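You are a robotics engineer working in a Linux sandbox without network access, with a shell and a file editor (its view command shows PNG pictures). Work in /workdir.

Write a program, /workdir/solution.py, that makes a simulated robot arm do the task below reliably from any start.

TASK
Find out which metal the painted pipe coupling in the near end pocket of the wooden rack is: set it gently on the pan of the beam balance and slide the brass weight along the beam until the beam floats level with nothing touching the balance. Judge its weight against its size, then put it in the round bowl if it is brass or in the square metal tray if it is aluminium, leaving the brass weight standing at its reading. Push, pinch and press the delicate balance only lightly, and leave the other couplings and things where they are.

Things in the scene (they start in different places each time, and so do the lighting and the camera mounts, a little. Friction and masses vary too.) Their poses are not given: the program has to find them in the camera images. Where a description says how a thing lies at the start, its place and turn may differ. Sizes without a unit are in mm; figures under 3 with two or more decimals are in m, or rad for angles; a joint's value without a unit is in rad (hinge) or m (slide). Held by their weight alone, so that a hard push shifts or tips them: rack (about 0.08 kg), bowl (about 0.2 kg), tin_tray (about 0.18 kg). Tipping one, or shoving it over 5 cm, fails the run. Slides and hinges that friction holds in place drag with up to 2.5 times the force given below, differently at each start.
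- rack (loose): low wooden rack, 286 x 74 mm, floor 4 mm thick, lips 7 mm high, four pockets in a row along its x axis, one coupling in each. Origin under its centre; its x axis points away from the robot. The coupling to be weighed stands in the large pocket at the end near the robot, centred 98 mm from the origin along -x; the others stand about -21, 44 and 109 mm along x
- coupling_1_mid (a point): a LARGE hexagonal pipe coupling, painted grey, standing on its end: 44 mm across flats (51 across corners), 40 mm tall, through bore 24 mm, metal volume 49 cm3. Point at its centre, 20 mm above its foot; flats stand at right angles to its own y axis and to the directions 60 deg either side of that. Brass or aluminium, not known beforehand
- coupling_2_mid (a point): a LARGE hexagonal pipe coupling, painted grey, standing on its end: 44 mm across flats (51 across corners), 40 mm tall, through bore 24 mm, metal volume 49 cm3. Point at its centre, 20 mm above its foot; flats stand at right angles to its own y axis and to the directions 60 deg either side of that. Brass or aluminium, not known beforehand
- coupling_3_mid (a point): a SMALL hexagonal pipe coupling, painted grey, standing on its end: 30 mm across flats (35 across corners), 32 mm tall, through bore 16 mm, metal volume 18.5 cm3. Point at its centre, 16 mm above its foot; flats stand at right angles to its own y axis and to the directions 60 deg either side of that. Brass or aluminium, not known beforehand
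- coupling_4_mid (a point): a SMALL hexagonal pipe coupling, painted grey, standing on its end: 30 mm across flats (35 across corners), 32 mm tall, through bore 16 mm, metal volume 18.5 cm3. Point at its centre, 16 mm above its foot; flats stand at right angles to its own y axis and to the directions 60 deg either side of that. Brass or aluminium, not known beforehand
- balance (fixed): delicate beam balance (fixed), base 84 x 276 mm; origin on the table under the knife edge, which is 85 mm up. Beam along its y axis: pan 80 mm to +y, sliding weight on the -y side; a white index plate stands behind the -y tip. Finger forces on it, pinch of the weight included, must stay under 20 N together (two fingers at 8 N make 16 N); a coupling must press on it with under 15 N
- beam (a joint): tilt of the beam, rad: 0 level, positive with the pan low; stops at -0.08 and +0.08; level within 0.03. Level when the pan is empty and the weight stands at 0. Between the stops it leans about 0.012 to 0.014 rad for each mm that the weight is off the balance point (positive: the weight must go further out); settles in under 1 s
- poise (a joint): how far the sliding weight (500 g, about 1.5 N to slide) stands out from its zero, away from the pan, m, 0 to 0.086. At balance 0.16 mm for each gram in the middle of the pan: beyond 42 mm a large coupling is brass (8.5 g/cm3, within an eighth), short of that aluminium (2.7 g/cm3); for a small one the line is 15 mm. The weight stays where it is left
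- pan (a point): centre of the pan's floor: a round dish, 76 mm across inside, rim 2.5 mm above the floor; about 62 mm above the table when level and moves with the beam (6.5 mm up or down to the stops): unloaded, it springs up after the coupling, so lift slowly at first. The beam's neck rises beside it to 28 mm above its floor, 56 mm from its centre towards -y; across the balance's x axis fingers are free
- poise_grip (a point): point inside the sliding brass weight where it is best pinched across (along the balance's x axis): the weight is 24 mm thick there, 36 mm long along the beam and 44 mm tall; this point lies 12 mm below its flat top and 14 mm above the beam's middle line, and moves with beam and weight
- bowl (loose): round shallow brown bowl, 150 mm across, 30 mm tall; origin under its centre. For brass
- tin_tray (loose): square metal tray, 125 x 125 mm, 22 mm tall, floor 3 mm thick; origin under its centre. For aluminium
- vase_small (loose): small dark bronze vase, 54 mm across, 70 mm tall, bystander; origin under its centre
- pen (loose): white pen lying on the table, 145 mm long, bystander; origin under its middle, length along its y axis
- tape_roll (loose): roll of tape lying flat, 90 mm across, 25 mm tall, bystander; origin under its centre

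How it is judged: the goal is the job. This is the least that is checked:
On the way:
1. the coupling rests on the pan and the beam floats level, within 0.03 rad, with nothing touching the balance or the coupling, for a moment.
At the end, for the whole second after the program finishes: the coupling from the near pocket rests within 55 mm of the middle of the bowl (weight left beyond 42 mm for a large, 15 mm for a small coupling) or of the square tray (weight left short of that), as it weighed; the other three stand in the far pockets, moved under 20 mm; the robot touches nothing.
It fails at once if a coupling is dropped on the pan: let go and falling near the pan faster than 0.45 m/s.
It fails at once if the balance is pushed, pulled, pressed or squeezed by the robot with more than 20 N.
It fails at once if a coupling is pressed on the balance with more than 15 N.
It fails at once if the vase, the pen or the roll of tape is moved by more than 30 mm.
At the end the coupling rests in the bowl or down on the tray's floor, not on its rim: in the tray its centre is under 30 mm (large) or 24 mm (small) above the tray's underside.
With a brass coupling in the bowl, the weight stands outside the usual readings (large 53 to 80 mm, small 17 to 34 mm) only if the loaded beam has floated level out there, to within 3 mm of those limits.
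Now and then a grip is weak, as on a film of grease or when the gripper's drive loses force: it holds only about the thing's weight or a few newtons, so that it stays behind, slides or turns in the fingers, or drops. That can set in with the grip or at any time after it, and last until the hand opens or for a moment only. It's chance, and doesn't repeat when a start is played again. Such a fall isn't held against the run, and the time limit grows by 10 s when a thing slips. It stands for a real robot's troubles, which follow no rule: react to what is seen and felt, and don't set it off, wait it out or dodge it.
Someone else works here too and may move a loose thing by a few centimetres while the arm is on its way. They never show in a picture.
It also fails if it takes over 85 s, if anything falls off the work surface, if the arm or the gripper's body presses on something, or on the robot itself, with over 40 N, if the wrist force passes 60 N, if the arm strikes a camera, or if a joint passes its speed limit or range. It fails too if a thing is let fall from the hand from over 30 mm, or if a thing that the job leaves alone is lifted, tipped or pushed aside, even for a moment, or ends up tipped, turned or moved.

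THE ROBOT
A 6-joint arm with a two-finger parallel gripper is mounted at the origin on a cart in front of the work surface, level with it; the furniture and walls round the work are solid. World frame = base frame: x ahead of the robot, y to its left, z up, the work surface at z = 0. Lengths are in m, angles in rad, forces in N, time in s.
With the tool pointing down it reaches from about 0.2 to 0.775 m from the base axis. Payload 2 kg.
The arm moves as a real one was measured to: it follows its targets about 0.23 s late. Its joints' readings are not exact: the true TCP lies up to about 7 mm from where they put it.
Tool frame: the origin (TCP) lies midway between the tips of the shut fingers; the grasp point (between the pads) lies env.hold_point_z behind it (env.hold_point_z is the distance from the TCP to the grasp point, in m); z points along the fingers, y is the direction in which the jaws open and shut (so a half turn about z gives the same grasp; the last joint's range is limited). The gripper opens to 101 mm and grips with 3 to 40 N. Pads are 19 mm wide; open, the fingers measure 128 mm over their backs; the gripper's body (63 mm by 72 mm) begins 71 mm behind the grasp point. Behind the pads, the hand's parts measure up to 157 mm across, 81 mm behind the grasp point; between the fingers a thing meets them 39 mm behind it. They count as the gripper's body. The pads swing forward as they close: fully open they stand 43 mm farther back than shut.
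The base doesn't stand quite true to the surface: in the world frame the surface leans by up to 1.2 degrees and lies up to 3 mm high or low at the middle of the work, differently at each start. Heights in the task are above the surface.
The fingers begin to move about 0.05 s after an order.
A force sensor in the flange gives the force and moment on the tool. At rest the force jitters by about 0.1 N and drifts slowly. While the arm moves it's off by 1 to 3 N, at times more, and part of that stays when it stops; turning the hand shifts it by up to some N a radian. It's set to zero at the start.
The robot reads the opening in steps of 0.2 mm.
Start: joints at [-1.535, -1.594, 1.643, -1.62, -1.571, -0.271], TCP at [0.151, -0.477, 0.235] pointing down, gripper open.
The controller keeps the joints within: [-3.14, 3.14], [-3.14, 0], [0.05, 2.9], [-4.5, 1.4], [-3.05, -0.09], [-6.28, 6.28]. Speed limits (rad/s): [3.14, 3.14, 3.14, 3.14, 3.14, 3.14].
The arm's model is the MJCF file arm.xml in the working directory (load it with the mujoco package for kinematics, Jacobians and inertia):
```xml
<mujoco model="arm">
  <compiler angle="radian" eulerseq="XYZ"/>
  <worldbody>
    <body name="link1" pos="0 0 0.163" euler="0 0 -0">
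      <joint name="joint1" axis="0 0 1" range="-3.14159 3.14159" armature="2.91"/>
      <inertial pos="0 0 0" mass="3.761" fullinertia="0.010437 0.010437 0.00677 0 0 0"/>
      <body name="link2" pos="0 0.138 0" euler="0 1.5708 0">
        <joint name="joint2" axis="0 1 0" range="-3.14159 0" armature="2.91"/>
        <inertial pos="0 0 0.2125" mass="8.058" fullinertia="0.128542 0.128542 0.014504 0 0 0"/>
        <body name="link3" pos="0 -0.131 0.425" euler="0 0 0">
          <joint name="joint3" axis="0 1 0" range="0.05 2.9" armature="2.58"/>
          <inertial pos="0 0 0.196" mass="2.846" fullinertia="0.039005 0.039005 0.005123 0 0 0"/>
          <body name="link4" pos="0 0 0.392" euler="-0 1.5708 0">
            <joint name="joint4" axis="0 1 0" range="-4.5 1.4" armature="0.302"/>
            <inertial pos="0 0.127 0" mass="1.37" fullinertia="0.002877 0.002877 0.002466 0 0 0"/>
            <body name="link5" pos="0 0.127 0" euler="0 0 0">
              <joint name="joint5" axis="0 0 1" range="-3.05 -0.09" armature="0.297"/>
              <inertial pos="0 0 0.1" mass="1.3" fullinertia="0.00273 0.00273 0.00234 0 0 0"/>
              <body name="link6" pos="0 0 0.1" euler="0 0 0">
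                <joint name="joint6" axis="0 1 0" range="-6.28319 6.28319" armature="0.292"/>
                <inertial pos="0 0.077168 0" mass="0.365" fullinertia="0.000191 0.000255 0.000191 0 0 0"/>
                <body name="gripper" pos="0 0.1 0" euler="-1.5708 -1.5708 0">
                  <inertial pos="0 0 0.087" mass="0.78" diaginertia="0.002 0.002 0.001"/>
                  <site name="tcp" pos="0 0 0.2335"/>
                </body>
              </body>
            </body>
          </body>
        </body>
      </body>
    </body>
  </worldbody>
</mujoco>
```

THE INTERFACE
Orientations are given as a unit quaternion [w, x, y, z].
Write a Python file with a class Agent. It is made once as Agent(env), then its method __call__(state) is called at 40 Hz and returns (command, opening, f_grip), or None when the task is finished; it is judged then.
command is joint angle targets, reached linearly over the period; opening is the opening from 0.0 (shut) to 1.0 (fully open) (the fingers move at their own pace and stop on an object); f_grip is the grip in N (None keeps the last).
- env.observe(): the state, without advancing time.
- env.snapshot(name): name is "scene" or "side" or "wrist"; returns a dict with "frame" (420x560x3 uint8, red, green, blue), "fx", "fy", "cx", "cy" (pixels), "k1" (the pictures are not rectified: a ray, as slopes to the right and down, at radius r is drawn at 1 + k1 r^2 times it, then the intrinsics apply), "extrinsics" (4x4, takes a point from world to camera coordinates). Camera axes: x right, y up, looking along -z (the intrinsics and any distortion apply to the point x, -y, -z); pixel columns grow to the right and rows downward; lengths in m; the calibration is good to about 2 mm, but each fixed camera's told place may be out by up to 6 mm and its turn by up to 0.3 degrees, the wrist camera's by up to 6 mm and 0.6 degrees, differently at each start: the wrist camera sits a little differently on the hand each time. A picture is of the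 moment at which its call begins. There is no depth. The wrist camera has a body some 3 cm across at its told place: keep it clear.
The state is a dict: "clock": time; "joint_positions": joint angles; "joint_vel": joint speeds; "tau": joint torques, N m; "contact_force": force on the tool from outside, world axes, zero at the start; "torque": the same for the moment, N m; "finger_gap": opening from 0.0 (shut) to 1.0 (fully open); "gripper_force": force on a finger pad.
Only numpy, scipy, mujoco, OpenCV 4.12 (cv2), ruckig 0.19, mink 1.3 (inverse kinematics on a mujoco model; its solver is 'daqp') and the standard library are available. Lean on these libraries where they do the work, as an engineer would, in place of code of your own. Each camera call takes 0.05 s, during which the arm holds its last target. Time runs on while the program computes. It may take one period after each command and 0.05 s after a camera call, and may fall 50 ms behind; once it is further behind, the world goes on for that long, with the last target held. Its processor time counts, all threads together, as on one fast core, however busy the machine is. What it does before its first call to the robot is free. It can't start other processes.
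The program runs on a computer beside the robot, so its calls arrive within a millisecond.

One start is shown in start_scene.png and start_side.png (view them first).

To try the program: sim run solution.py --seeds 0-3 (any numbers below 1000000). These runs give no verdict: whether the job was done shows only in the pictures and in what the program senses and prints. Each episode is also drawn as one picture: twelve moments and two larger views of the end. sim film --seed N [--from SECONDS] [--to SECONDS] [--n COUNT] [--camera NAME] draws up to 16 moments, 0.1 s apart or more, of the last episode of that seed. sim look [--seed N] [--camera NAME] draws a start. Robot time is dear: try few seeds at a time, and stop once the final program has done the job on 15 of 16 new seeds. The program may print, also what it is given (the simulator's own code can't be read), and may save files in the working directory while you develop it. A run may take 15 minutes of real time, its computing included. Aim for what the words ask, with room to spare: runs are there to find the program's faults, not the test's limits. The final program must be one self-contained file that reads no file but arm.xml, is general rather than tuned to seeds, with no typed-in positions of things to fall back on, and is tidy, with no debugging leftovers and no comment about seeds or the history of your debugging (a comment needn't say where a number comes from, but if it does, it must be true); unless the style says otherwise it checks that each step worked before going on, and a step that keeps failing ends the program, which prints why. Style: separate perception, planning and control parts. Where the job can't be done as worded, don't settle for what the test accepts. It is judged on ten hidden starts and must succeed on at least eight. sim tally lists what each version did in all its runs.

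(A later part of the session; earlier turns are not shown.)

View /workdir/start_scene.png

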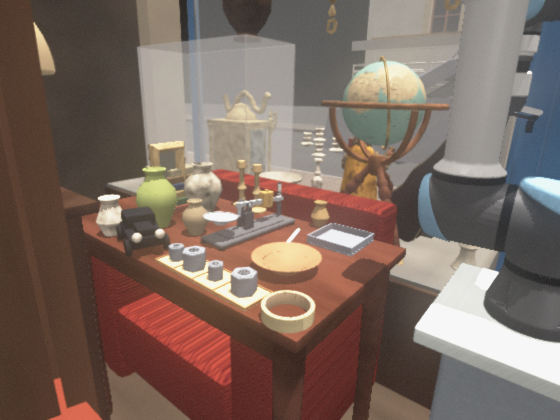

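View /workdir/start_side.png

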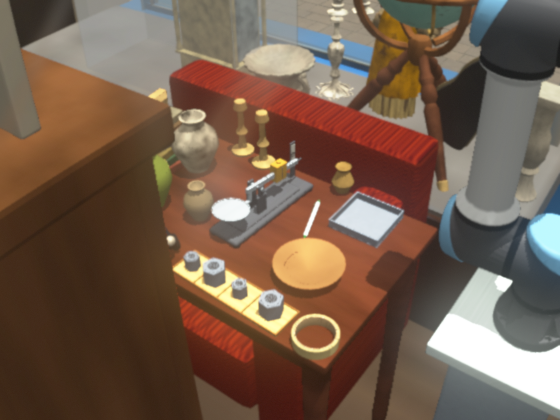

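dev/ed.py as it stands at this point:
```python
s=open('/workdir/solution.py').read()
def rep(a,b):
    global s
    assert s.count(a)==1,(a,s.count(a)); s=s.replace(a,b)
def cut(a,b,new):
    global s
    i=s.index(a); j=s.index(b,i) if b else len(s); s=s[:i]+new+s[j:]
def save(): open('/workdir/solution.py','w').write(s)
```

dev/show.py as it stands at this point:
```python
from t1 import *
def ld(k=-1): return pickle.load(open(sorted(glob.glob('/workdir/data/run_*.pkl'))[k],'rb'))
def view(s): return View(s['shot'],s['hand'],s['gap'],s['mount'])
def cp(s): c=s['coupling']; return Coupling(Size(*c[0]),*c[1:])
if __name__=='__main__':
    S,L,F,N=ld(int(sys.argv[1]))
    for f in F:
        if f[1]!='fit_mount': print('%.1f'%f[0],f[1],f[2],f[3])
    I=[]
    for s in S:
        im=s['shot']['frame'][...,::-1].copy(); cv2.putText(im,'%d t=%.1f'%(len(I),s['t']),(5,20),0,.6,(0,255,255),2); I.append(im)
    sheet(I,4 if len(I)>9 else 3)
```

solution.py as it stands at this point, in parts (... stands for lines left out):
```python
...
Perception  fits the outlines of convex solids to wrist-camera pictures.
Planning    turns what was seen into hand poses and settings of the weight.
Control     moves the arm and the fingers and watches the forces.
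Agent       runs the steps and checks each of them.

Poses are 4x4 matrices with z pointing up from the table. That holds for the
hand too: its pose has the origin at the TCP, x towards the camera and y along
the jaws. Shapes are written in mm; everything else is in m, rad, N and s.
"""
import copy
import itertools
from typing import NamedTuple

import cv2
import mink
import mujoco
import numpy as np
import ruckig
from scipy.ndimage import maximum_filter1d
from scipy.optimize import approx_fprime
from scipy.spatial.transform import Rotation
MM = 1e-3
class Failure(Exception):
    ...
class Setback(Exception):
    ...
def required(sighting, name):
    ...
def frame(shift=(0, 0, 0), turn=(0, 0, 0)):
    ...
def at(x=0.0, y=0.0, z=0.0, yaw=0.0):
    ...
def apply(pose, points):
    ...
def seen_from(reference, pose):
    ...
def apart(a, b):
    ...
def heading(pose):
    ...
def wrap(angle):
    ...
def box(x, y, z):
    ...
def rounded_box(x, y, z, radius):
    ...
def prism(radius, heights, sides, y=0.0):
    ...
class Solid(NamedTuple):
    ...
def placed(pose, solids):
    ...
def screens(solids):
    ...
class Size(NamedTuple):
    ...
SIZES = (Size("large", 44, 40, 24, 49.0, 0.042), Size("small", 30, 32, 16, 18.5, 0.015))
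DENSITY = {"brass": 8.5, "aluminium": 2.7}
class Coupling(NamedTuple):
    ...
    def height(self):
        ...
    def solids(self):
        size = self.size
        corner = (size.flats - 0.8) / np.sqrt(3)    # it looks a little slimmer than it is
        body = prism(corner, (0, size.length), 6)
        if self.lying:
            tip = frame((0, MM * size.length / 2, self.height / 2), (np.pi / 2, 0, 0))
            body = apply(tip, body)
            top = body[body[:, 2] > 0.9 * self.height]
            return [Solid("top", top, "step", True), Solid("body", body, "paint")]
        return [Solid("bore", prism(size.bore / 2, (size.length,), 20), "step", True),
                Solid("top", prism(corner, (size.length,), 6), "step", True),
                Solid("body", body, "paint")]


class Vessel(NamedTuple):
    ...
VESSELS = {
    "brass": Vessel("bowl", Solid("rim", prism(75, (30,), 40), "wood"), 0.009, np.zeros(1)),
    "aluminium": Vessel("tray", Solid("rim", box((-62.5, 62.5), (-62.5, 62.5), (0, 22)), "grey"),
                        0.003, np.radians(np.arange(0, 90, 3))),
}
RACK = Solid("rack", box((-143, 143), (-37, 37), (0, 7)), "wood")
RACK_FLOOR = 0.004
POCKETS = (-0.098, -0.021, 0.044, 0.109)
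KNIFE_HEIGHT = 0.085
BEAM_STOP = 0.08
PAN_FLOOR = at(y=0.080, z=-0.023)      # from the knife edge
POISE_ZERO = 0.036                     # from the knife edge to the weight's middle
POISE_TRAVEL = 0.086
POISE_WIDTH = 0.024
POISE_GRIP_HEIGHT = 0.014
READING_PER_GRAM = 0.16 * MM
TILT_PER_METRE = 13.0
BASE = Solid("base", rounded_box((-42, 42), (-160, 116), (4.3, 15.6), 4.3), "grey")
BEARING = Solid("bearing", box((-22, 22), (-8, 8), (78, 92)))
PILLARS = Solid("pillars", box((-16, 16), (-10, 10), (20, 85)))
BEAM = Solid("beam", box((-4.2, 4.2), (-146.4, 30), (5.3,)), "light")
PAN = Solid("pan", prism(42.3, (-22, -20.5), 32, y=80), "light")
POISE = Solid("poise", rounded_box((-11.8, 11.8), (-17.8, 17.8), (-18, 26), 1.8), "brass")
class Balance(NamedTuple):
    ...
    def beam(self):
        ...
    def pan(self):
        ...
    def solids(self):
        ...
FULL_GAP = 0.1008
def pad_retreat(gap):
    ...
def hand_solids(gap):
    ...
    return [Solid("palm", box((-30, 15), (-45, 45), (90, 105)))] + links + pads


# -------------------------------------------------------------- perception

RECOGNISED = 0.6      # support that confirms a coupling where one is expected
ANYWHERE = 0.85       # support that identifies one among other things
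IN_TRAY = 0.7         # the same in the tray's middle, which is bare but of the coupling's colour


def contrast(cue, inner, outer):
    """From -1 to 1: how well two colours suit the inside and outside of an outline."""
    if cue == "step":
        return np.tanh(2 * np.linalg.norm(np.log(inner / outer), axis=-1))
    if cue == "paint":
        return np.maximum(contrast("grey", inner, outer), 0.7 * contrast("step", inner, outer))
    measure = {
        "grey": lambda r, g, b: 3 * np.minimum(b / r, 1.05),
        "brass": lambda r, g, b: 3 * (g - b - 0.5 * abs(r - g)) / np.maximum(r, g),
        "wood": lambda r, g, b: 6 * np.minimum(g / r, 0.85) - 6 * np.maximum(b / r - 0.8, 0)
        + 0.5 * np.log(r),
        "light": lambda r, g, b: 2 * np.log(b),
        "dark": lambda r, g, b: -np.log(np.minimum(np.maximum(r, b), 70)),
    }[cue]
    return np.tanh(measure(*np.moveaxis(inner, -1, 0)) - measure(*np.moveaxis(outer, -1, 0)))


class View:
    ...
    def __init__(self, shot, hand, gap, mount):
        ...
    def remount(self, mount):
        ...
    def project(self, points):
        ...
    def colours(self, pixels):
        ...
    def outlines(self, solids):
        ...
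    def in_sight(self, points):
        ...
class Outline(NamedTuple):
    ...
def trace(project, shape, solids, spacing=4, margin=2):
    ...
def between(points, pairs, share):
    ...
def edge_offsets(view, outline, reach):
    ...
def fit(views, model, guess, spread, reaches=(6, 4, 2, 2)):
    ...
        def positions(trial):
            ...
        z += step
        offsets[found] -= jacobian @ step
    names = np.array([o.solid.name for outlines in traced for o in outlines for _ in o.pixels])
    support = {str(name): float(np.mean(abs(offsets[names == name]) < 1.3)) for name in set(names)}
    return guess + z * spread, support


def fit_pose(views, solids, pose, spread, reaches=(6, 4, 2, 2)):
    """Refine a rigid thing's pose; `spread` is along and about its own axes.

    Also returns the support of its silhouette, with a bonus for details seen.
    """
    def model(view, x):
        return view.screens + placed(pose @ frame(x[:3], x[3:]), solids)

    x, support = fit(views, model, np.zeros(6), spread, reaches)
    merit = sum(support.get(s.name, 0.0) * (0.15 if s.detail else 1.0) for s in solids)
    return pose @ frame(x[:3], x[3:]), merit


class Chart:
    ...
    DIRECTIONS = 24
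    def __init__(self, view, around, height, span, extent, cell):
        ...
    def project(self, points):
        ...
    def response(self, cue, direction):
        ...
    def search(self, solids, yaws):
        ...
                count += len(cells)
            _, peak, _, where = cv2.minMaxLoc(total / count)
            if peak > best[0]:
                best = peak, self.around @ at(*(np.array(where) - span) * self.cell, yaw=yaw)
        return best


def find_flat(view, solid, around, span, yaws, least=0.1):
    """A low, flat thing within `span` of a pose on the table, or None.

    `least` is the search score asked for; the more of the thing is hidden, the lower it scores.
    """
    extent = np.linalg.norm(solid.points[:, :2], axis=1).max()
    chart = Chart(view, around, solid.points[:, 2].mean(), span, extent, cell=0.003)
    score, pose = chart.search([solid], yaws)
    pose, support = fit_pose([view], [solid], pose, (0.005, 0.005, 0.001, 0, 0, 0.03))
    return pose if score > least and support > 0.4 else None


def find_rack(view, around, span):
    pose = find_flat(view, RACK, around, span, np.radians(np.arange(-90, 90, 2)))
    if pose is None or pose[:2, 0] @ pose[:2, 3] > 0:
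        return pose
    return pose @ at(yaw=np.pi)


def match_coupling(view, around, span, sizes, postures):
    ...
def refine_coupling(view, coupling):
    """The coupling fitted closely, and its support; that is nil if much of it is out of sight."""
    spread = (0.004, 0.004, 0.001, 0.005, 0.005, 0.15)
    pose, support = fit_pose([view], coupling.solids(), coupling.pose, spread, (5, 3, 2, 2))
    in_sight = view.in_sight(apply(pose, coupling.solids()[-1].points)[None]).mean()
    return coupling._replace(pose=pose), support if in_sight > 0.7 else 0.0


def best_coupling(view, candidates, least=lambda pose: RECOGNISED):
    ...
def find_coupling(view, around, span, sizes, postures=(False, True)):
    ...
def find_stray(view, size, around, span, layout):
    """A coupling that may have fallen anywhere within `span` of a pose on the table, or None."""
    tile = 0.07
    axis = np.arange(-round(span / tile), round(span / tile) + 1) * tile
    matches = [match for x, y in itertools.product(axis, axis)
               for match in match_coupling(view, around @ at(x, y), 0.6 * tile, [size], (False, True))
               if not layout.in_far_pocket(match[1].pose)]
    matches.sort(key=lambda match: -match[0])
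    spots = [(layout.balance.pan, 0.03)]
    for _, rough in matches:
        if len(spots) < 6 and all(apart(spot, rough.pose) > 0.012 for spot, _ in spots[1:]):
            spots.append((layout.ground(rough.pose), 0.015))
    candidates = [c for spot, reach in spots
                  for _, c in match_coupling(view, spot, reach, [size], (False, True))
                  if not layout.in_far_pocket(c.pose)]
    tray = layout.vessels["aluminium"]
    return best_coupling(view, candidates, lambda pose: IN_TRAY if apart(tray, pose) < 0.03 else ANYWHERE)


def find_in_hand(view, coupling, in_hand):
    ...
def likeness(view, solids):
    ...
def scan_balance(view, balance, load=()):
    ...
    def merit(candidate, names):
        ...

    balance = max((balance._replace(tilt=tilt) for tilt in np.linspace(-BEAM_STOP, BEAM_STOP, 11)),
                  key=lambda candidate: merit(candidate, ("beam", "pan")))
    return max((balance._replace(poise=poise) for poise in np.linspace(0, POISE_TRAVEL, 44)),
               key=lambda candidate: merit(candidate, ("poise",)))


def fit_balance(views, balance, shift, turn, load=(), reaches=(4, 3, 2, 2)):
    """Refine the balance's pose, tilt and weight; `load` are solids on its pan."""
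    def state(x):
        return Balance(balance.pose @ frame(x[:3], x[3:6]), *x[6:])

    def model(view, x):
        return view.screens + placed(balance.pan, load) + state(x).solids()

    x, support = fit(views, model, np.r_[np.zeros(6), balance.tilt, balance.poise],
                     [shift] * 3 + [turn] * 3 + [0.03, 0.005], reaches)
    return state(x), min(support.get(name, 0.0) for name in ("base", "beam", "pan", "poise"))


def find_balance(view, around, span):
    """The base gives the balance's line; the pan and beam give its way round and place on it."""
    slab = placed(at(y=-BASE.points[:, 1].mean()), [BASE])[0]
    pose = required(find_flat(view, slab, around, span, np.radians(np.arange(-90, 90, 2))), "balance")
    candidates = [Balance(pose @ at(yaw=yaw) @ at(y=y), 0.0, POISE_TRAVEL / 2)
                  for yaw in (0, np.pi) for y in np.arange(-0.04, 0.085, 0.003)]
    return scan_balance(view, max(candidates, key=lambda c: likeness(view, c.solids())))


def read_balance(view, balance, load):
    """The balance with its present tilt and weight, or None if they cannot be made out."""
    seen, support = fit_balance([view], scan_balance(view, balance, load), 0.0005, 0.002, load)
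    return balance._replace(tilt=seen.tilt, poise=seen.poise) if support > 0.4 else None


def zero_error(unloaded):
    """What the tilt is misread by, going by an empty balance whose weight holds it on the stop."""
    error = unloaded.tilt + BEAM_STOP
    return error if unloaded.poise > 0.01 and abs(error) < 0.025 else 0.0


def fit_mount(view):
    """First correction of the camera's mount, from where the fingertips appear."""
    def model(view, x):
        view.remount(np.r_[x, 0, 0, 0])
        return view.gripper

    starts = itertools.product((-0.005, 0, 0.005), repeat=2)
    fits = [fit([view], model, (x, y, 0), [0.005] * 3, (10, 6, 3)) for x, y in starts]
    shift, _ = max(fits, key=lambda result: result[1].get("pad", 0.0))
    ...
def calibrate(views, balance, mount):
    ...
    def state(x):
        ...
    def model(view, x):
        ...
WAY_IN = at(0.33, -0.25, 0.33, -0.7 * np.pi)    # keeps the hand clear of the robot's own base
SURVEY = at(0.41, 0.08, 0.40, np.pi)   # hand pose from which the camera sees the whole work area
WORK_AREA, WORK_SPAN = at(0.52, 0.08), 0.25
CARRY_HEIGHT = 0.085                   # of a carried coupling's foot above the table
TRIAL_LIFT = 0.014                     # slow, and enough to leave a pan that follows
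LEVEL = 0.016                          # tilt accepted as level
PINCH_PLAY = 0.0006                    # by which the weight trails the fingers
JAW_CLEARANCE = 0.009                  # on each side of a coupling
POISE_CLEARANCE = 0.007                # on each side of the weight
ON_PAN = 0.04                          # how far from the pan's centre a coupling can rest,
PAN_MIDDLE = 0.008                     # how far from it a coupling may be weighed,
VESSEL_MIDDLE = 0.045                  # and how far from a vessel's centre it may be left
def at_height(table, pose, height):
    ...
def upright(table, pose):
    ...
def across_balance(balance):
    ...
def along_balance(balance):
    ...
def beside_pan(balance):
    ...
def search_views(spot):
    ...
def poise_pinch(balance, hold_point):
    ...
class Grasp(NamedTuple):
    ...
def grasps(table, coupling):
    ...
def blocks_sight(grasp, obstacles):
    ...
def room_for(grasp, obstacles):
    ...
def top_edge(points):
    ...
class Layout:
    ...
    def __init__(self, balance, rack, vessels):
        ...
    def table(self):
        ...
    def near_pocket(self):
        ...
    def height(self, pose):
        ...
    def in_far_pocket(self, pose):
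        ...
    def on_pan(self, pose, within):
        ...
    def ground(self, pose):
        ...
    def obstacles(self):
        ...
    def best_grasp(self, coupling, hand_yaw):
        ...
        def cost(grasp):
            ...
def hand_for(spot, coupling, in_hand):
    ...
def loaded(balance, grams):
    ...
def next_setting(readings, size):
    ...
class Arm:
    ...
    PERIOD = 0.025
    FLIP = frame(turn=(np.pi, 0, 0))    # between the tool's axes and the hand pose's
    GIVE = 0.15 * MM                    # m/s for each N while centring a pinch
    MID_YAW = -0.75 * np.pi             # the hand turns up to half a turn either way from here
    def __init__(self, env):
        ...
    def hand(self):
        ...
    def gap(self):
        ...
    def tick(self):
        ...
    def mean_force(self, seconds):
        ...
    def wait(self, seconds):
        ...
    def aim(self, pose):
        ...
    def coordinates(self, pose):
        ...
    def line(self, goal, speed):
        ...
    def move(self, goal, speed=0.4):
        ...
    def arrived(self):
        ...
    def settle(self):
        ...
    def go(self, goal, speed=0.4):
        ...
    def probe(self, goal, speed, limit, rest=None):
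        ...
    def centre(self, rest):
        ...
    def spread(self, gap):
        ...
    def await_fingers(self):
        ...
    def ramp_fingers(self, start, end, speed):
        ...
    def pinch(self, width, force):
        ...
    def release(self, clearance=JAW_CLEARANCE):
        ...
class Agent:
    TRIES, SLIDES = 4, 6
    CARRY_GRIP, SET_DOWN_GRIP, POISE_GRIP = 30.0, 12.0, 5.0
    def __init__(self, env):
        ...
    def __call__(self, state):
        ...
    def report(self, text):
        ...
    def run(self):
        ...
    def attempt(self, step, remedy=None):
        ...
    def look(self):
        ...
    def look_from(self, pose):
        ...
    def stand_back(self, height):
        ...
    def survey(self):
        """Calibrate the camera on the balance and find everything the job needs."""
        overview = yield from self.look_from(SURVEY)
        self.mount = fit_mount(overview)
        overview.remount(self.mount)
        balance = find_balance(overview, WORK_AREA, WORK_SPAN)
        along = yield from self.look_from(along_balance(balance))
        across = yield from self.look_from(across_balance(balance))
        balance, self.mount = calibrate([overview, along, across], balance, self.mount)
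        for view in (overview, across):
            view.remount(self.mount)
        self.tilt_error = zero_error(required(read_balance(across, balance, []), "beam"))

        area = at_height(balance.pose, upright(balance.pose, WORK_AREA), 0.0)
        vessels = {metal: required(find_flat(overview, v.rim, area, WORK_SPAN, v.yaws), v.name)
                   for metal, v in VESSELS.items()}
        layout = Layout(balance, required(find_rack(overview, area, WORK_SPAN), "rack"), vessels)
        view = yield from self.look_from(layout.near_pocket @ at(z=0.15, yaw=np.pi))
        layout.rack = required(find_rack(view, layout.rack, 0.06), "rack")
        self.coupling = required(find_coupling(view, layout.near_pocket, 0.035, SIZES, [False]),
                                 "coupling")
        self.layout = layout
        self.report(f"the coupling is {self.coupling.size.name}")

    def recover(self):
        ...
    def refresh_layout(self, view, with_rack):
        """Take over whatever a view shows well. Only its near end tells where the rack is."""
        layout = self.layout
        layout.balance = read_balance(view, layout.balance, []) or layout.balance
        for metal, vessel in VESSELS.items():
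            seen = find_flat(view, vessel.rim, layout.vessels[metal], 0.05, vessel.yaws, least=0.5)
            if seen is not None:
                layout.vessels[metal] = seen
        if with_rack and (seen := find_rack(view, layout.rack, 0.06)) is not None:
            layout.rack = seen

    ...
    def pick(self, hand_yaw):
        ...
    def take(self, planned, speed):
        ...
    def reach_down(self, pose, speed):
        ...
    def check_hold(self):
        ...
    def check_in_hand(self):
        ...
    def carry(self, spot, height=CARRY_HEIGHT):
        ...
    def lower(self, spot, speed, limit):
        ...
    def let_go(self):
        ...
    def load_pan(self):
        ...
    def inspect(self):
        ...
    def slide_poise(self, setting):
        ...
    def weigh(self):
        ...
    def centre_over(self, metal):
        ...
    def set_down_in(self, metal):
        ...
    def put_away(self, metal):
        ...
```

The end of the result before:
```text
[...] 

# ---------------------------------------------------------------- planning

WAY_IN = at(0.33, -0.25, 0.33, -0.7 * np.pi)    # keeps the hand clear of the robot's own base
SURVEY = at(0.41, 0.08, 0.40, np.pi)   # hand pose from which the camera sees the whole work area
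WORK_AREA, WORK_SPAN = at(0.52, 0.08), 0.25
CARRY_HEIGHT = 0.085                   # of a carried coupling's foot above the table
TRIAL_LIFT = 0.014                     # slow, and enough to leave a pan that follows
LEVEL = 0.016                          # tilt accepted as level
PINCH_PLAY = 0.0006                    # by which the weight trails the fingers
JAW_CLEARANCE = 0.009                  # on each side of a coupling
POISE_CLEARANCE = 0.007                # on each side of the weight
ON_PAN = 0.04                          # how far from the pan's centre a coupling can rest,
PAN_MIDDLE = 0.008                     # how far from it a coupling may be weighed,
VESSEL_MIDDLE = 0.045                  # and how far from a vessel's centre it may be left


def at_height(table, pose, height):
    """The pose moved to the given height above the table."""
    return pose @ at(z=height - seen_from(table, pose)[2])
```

```bash
cd /workdir/dev; python - <<'E'
from show import *
n=len(glob.glob('/workdir/data/run_*.pkl'))
for k in range(n):
    S,L,F,N=ld(k); lv=[x[0] for x in N if 'level:' in x[1]]
    if lv:
        a=[(round(f[0]),round(f[3][-1]*1e3,1),round(f[3][-2],3)) for f in F if f[1]=='fit_balance' and f[0]>lv[0]-.1 and f[2] and min(f[2].values())>.6]
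        if len(a)>1: print(k,a[:3])
E
python - <<'E'
from ed import *
cut('def fit_balance','def zero_error','''def find_balance(view, around, span):
    """Roughly: the base gives the balance's line, the pan and beam its way round and place on it."""
    slab = placed(at(y=-BASE.points[:, 1].mean()), [BASE])[0]
    _, pose = search_flat(view, slab, around, span, HALF_TURN)
    candidates = [Balance(pose @ at(yaw=yaw) @ at(y=y), 0.0, POISE_TRAVEL / 2)
                  for yaw in (0, np.pi) for y in np.arange(-0.04, 0.085, 0.003)]
    return scan_balance(view, max(candidates, key=lambda c: likeness(view, c.solids())))


def read_balance(view, balance, load=()):
    """The balance with its present tilt and weight, or None; `load` are solids on its pan."""
    rough = scan_balance(view, balance, load)

    def model(view, x):
        state = Balance(balance.pose @ frame(x[:3], x[3:6]), *x[6:])
        return view.screens + placed(rough.pan, load) + state.solids()

    x, support = fit([view], model, np.r_[np.zeros(6), rough.tilt, rough.poise],
                     [0.0005] * 3 + [0.002] * 3 + [0.03, 0.005], (4, 3, 2, 2))
    if min(support.get(name, 0.0) for name in ("base", "beam", "pan", "poise")) < 0.4:
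        return None
    return balance._replace(tilt=x[6], poise=x[7])


''')
cut('def find_flat','    pose, support = fit_pose([view], [solid]','''def search_flat(view, solid, around, span, yaws):
    """Score and rough pose of a low, flat thing within `span` of a pose on the table."""
    extent = np.linalg.norm(solid.points[:, :2], axis=1).max()
    chart = Chart(view, around, solid.points[:, 2].mean(), span, extent, cell=0.003)
    return chart.search([solid], yaws)


def find_flat(view, solid, around, span, yaws, least=0.1):
    """Pose of a low, flat thing, or None.

    `least` is the search score asked for; the more of the thing is hidden, the lower it scores.
    """
    score, pose = search_flat(view, solid, around, span, yaws)
''')
rep('span, np.radians(np.arange(-90, 90, 2)))','span, HALF_TURN)')
rep('''of the coupling's colour
''','''of the coupling's colour
HALF_TURN = np.radians(np.arange(-90, 90, 2))    # yaws to try for an oblong
''')
rep('read_balance(across, balance, [])','read_balance(across, balance)')
rep('read_balance(view, layout.balance, [])','read_balance(view, layout.balance)')
rep('''    return best_coupling(view, candidates, lambda pose: IN_TRAY''','''    return best_coupling(view, candidates,
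                         lambda pose: IN_TRAY''')
rep('''            tip = frame((0, MM * size.length / 2, self.height / 2), (np.pi / 2, 0, 0))
            body = apply(tip, body)
''','''            body = apply(frame((0, MM * size.length / 2, self.height / 2), (np.pi / 2, 0, 0)), body)
''')
rep('def fit_pose(views, solids','def fit_pose(view, solids')
rep('fit(views, model, np.zeros(6), spread, reaches)','fit([view], model, np.zeros(6), spread, reaches)')
import ed; ed.s=ed.s.replace('fit_pose([view], ','fit_pose(view, ')
rep('''Shapes are written in mm; everything else is in m, rad, N and s.''','''Shapes are written in mm; all else is in m, rad, N and s unless marked.''')
save()
E
cd ..; grep -n "print(" solution.py; sim run solution.py --seeds 100-107
```

```text
5 [(50, np.float64(73.5), np.float64(-0.002)), (60, np.float64(73.6), np.float64(-0.01))]
23 [(38, np.float64(23.3), np.float64(-0.002)), (47, np.float64(23.6), np.float64(-0.086))]
24 [(38, np.float64(23.3), np.float64(-0.002)), (47, np.float64(23.6), np.float64(-0.086)), (54, np.float64(23.4), np.float64(-0.081))]
25 [(38, np.float64(23.3), np.float64(-0.002)), (47, np.float64(23.6), np.float64(-0.086)), (54, np.float64(23.4), np.float64(-0.081))]
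26 [(38, np.float64(23.3), np.float64(-0.002)), (47, np.float64(23.6), np.float64(-0.086)), (54, np.float64(23.4), np.float64(-0.081))]
28 [(39, np.float64(23.5), np.float64(-0.002)), (49, np.float64(24.0), np.float64(-0.082))]
29 [(39, np.float64(23.5), np.float64(-0.002)), (49, np.float64(24.0), np.float64(-0.082)), (58, np.float64(23.5), np.float64(-0.082))]
30 [(39, np.float64(23.5), np.float64(-0.002)), (49, np.float64(24.0), np.float64(-0.082)), (58, np.float64(23.5), np.float64(-0.082))]
35 [(39, np.float64(8.4), np.float64(-0.001)), (53, np.float64(9.2), np.float64(-0.093))]
36 [(39, np.float64(8.4), np.float64(-0.001)), (53, np.float64(9.2), np.float64(-0.093)), (58, np.float64(8.8), np.float64(-0.088))]
1010:        print(f"{self.arm.state['clock']:5.1f} s  {text}")
seed 100: ran (55.59 s, 0.49 s of it while the program computed)
  peaks (forces smoothed over 0.04 s; joint_speed as a share of its limit): {'wrist_N': 9.31, 'joint_speed': 0.82}
  printed:
      8.5 s  the coupling is small
     22.0 s  weight at 42.1 mm, beam at -0.080 rad
     31.3 s  weight at 25.5 mm, beam at -0.080 rad
     40.0 s  weight at 8.2 mm, beam at +0.015 rad
     40.0 s  level: 51 g, 2.8 g/cm3, so it is aluminium
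     54.2 s  done: the coupling is in the tray
seed 101: ran (46.97 s, 0.54 s of it while the program computed)
  peaks (forces smoothed over 0.04 s; joint_speed as a share of its limit): {'wrist_N': 4.61, 'joint_speed': 0.82}
  printed:
      8.7 s  the coupling is large
     22.2 s  weight at 49.8 mm, beam at -0.081 rad
     31.2 s  weight at 21.4 mm, beam at -0.002 rad
     31.2 s  level: 134 g, 2.7 g/cm3, so it is aluminium
     45.6 s  done: the coupling is in the tray
seed 102: ran (53.21 s, 0.48 s of it while the program computed)
  peaks (forces smoothed over 0.04 s; joint_speed as a share of its limit): {'wrist_N': 8.77, 'joint_speed': 0.82}; upsets: ['bowl was moved 26 mm at 7.6 s']
  printed:
      8.6 s  the coupling is small
     21.8 s  weight at 35.9 mm, beam at -0.079 rad
     30.2 s  weight at 25.9 mm, beam at -0.020 rad
     38.3 s  weight at 24.5 mm, beam at -0.004 rad
     38.3 s  level: 153 g, 8.3 g/cm3, so it is brass
     51.9 s  done: the coupling is in the bowl
seed 103: ran (54.64 s, 0.49 s of it while the program computed)
  peaks (forces smoothed over 0.04 s; joint_speed as a share of its limit): {'wrist_N': 4.45, 'joint_speed': 0.82}; upsets: ['bowl was moved 18 mm at 7.4 s']
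  printed:
      8.6 s  the coupling is small
     21.8 s  weight at 38.9 mm, beam at -0.081 rad
     30.3 s  weight at 25.8 mm, beam at -0.081 rad
     38.9 s  weight at 8.3 mm, beam at +0.002 rad
     38.9 s  level: 52 g, 2.8 g/cm3, so it is aluminium
     53.3 s  done: the coupling is in the tray
seed 104: ran (52.27 s, 0.49 s of it while the program computed)
  peaks (forces smoothed over 0.04 s; joint_speed as a share of its limit): {'wrist_N': 5.06, 'joint_speed': 0.82}
  printed:
      8.5 s  the coupling is small
     15.3 s  the grip is weak; letting go to grip again
     28.6 s  weight at 41.1 mm, beam at -0.081 rad
     37.5 s  weight at 25.5 mm, beam at -0.013 rad
     37.5 s  level: 160 g, 8.6 g/cm3, so it is brass
     50.9 s  done: the coupling is in the bowl
seed 105: ran (45.58 s, 0.48 s of it while the program computed)
  peaks (forces smoothed over 0.04 s; joint_speed as a share of its limit): {'wrist_N': 3.76, 'joint_speed': 0.82}; upsets: ['bowl was moved 29 mm at 7.8 s']
  printed:
      8.7 s  the coupling is small
     22.7 s  weight at 36.6 mm, beam at -0.080 rad
     31.1 s  weight at 25.7 mm, beam at +0.001 rad
     31.1 s  level: 161 g, 8.7 g/cm3, so it is brass
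     44.2 s  done: the coupling is in the bowl
seed 106: ran (24.45 s, 0.65 s of it while the program computed)
  peaks (forces smoothed over 0.04 s; joint_speed as a share of its limit): {'wrist_N': 1.64, 'joint_speed': 0.82}
  printed:
      6.8 s  the views of the balance do not agree; trying again
     12.2 s  the views of the balance do not agree; trying again
     17.7 s  the views of the balance do not agree; trying again
     23.1 s  giving up: the views of the balance do not agree, at the last of 4 tries
seed 107: ran (55.53 s, 0.58 s of it while the program computed)
  peaks (forces smoothed over 0.04 s; joint_speed as a share of its limit): {'wrist_N': 11.16, 'joint_speed': 0.82}
  printed:
      8.4 s  the coupling is small
     21.7 s  weight at 36.4 mm, beam at -0.080 rad
     30.9 s  weight at 25.4 mm, beam at -0.081 rad
     39.5 s  weight at 7.9 mm, beam at +0.008 rad
     39.5 s  level: 49 g, 2.7 g/cm3, so it is aluminium
     54.2 s  done: the coupling is in the tray
seed 100 drawn, picture: /workdir/pics/film_43_100.png
seed 101 drawn, picture: /workdir/pics/film_43_101.png
seed 102 drawn, picture: /workdir/pics/film_43_102.png
seed 103 drawn, picture: /workdir/pics/film_43_103.png
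seed 104 drawn, picture: /workdir/pics/film_43_104.png
seed 105 drawn, picture: /workdir/pics/film_43_105.png
seed 106 drawn, picture: /workdir/pics/film_43_106.png
seed 107 drawn, picture: /workdir/pics/film_43_107.png
8 run
```

```bash
cd /workdir; (cat solution.py dev/tail.py; echo "Agent.TRIES=1") > dev/logged.py; sim run dev/logged.py --seeds 106 | tail -4; cd dev; python - <<'E'
from show import *
S,L,F,N=ld(-1)
for f in F: print(f[1],f[2],f[3])
V=[view(s) for s in S]; m=fit_mount(V[0]); V[0].remount(m); b=find_balance(V[0],WORK_AREA,WORK_SPAN); print(b)
x=F[-1][3]; b2=Balance(b.pose@frame(x[6:9],x[9:12]),*x[12:]); I=[draw(V[0],b.solids(),2)]
for v in V: v.remount(x[:6]); v.screens=[]; I.append(draw(v,v.gripper+b2.solids(),2))
sheet(I,2)
E
```

View /workdir/a.png

```text
      6.8 s  giving up: the views of the balance do not agree, at the last of 1 tries
    data/run_17992246130.pkl
seed 106 drawn, picture: /workdir/pics/film_44_106.png
1 run
fit_mount {'pad': 0.09} [-0.0045 -0.0054 -0.0002]
fit_mount {'pad': 0.17} [-0.0011  0.001   0.0004]
fit_mount {'pad': 0.49} [-0.0002  0.0007 -0.0022]
fit_mount {'pad': 0.49} [-0.0002  0.0007 -0.0022]
fit_mount {'pad': 0.48} [-0.0002  0.0007 -0.0021]
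fit_mount {'pad': 0.49} [-0.0002  0.0007 -0.0022]
fit_mount {'pad': 0.0} [ 0.005 -0.005  0.   ]
fit_mount {'pad': 0.12} [ 0.0047  0.001  -0.    ]
fit_mount {'pad': 0.2} [0.0029 0.003  0.0014]
calibrate {'base': 0.97, 'pan': 1.0, 'beam': 0.98, 'pad': 0.32, 'poise': 0.92} [-0.0015  0.0007 -0.0021  0.0005 -0.0074  0.0023 -0.0007  0.0031  0.0044 -0.0038 -0.0194  0.0059 -0.0814  0.0395]
Balance(pose=array([[ 0.9272, -0.3746,  0.    ,  0.6033],
       [ 0.3746,  0.9272,  0.    ,  0.0381],
       [ 0.    ,  0.    ,  1.    ,  0.    ],
       [ 0.    ,  0.    ,  0.    ,  1.    ]]), tilt=np.float64(-0.064), poise=np.float64(0.042))
```

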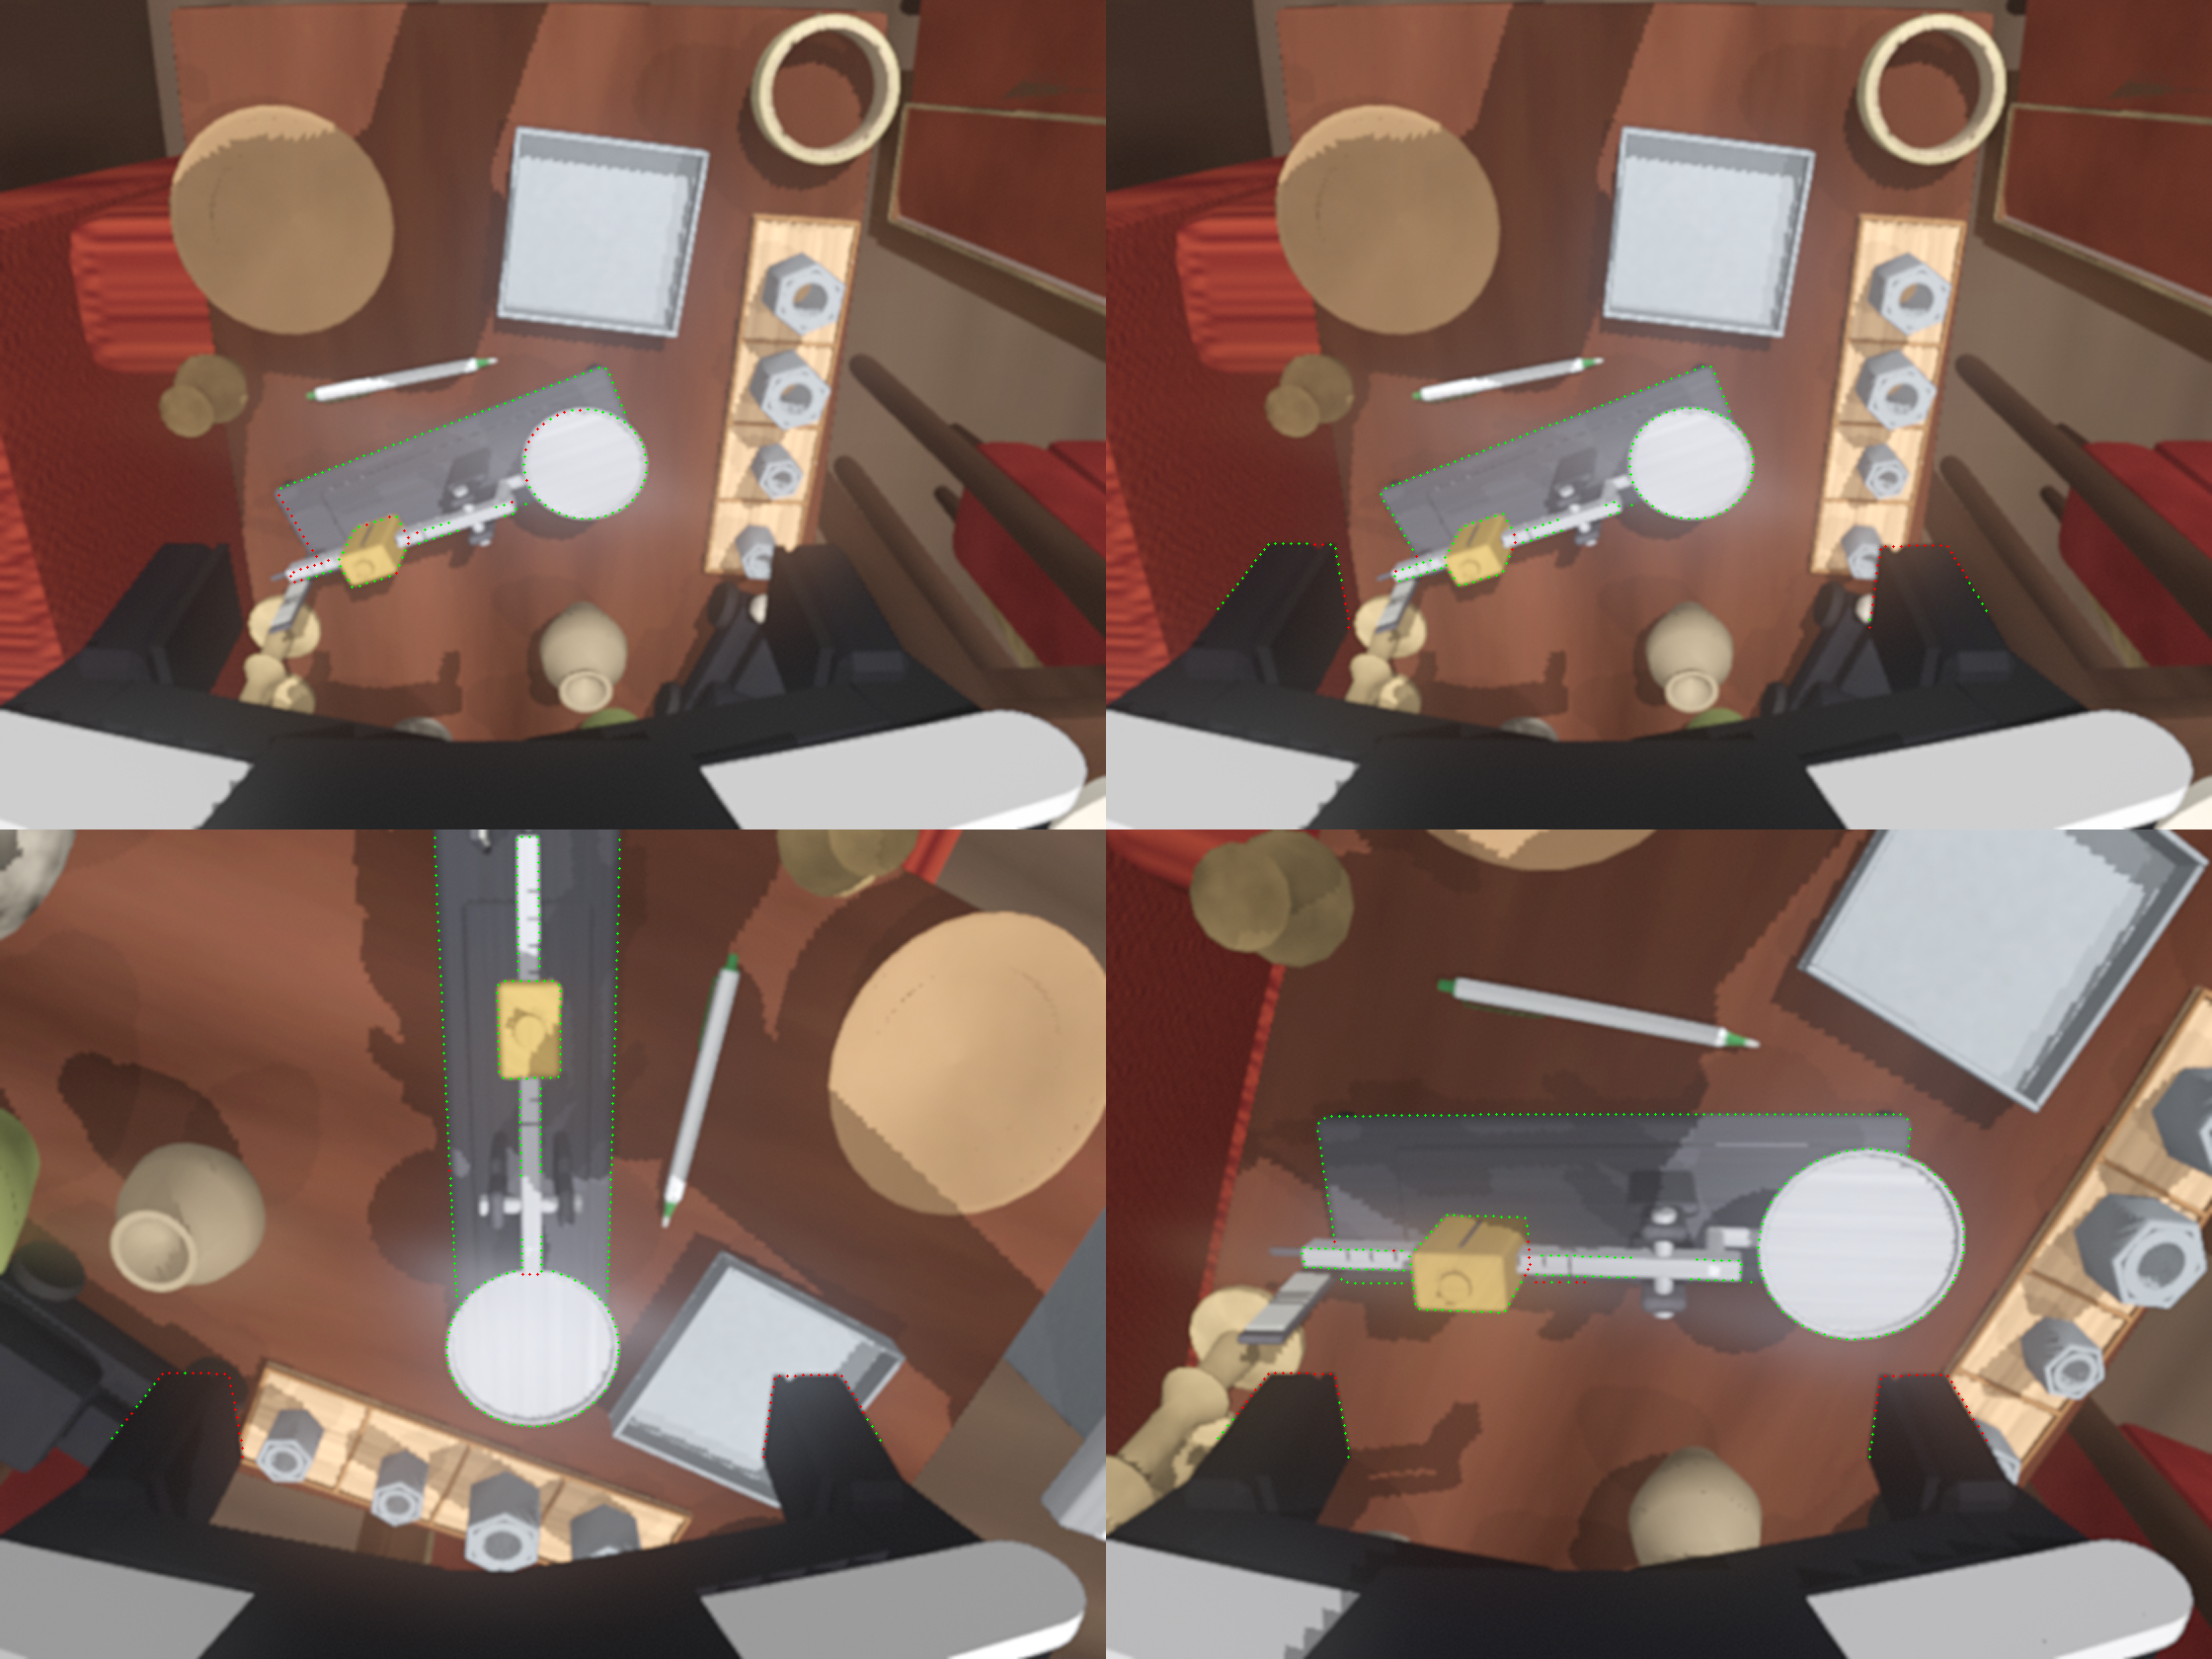

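```bash
cd /workdir/dev; python - <<'E'
from ed import *
rep('-np.log(np.minimum(np.maximum(r, b), 70))','-2 * np.log(np.maximum(r, b))')
save()
E
cat > g12.py <<'E'
from show import *
import solution as so
n=len(glob.glob('/workdir/data/run_*.pkl')); seen=set(); f0=so.fit; last=[0]
def f(*a,**k): r=f0(*a,**k); last[0]=r[1]; return r
so.fit=f
for k in range(n):
    S,L,F,N=ld(k); key=round(S[0]['shot']['fx'],3)
    if key in seen: continue
    seen.add(key); V=[view(s) for s in S[:3]]
    m=fit_mount(V[0]); V[0].remount(m); b=find_balance(V[0],WORK_AREA,WORK_SPAN); b,m=calibrate(V,b,m); s=last[0]
    for v in V: v.remount(m)
    old=[x for x in F if x[1]=='calibrate'][0]
    print(k,{a:round(c,2) for a,c in sorted(s.items())},'oldpad',old[2]['pad'],'dm',((m-old[3][:6])*1e3).round(1),round(zero_error(read_balance(V[2],b)),4))
E
python g12.py
```

```text
0 {'base': 0.91, 'beam': 0.94, 'pad': 0.95, 'pan': 0.99, 'poise': 0.92} oldpad 0.93 dm [ 0.  -0.  -0.   0.   0.1 -0. ] 0.0002
```

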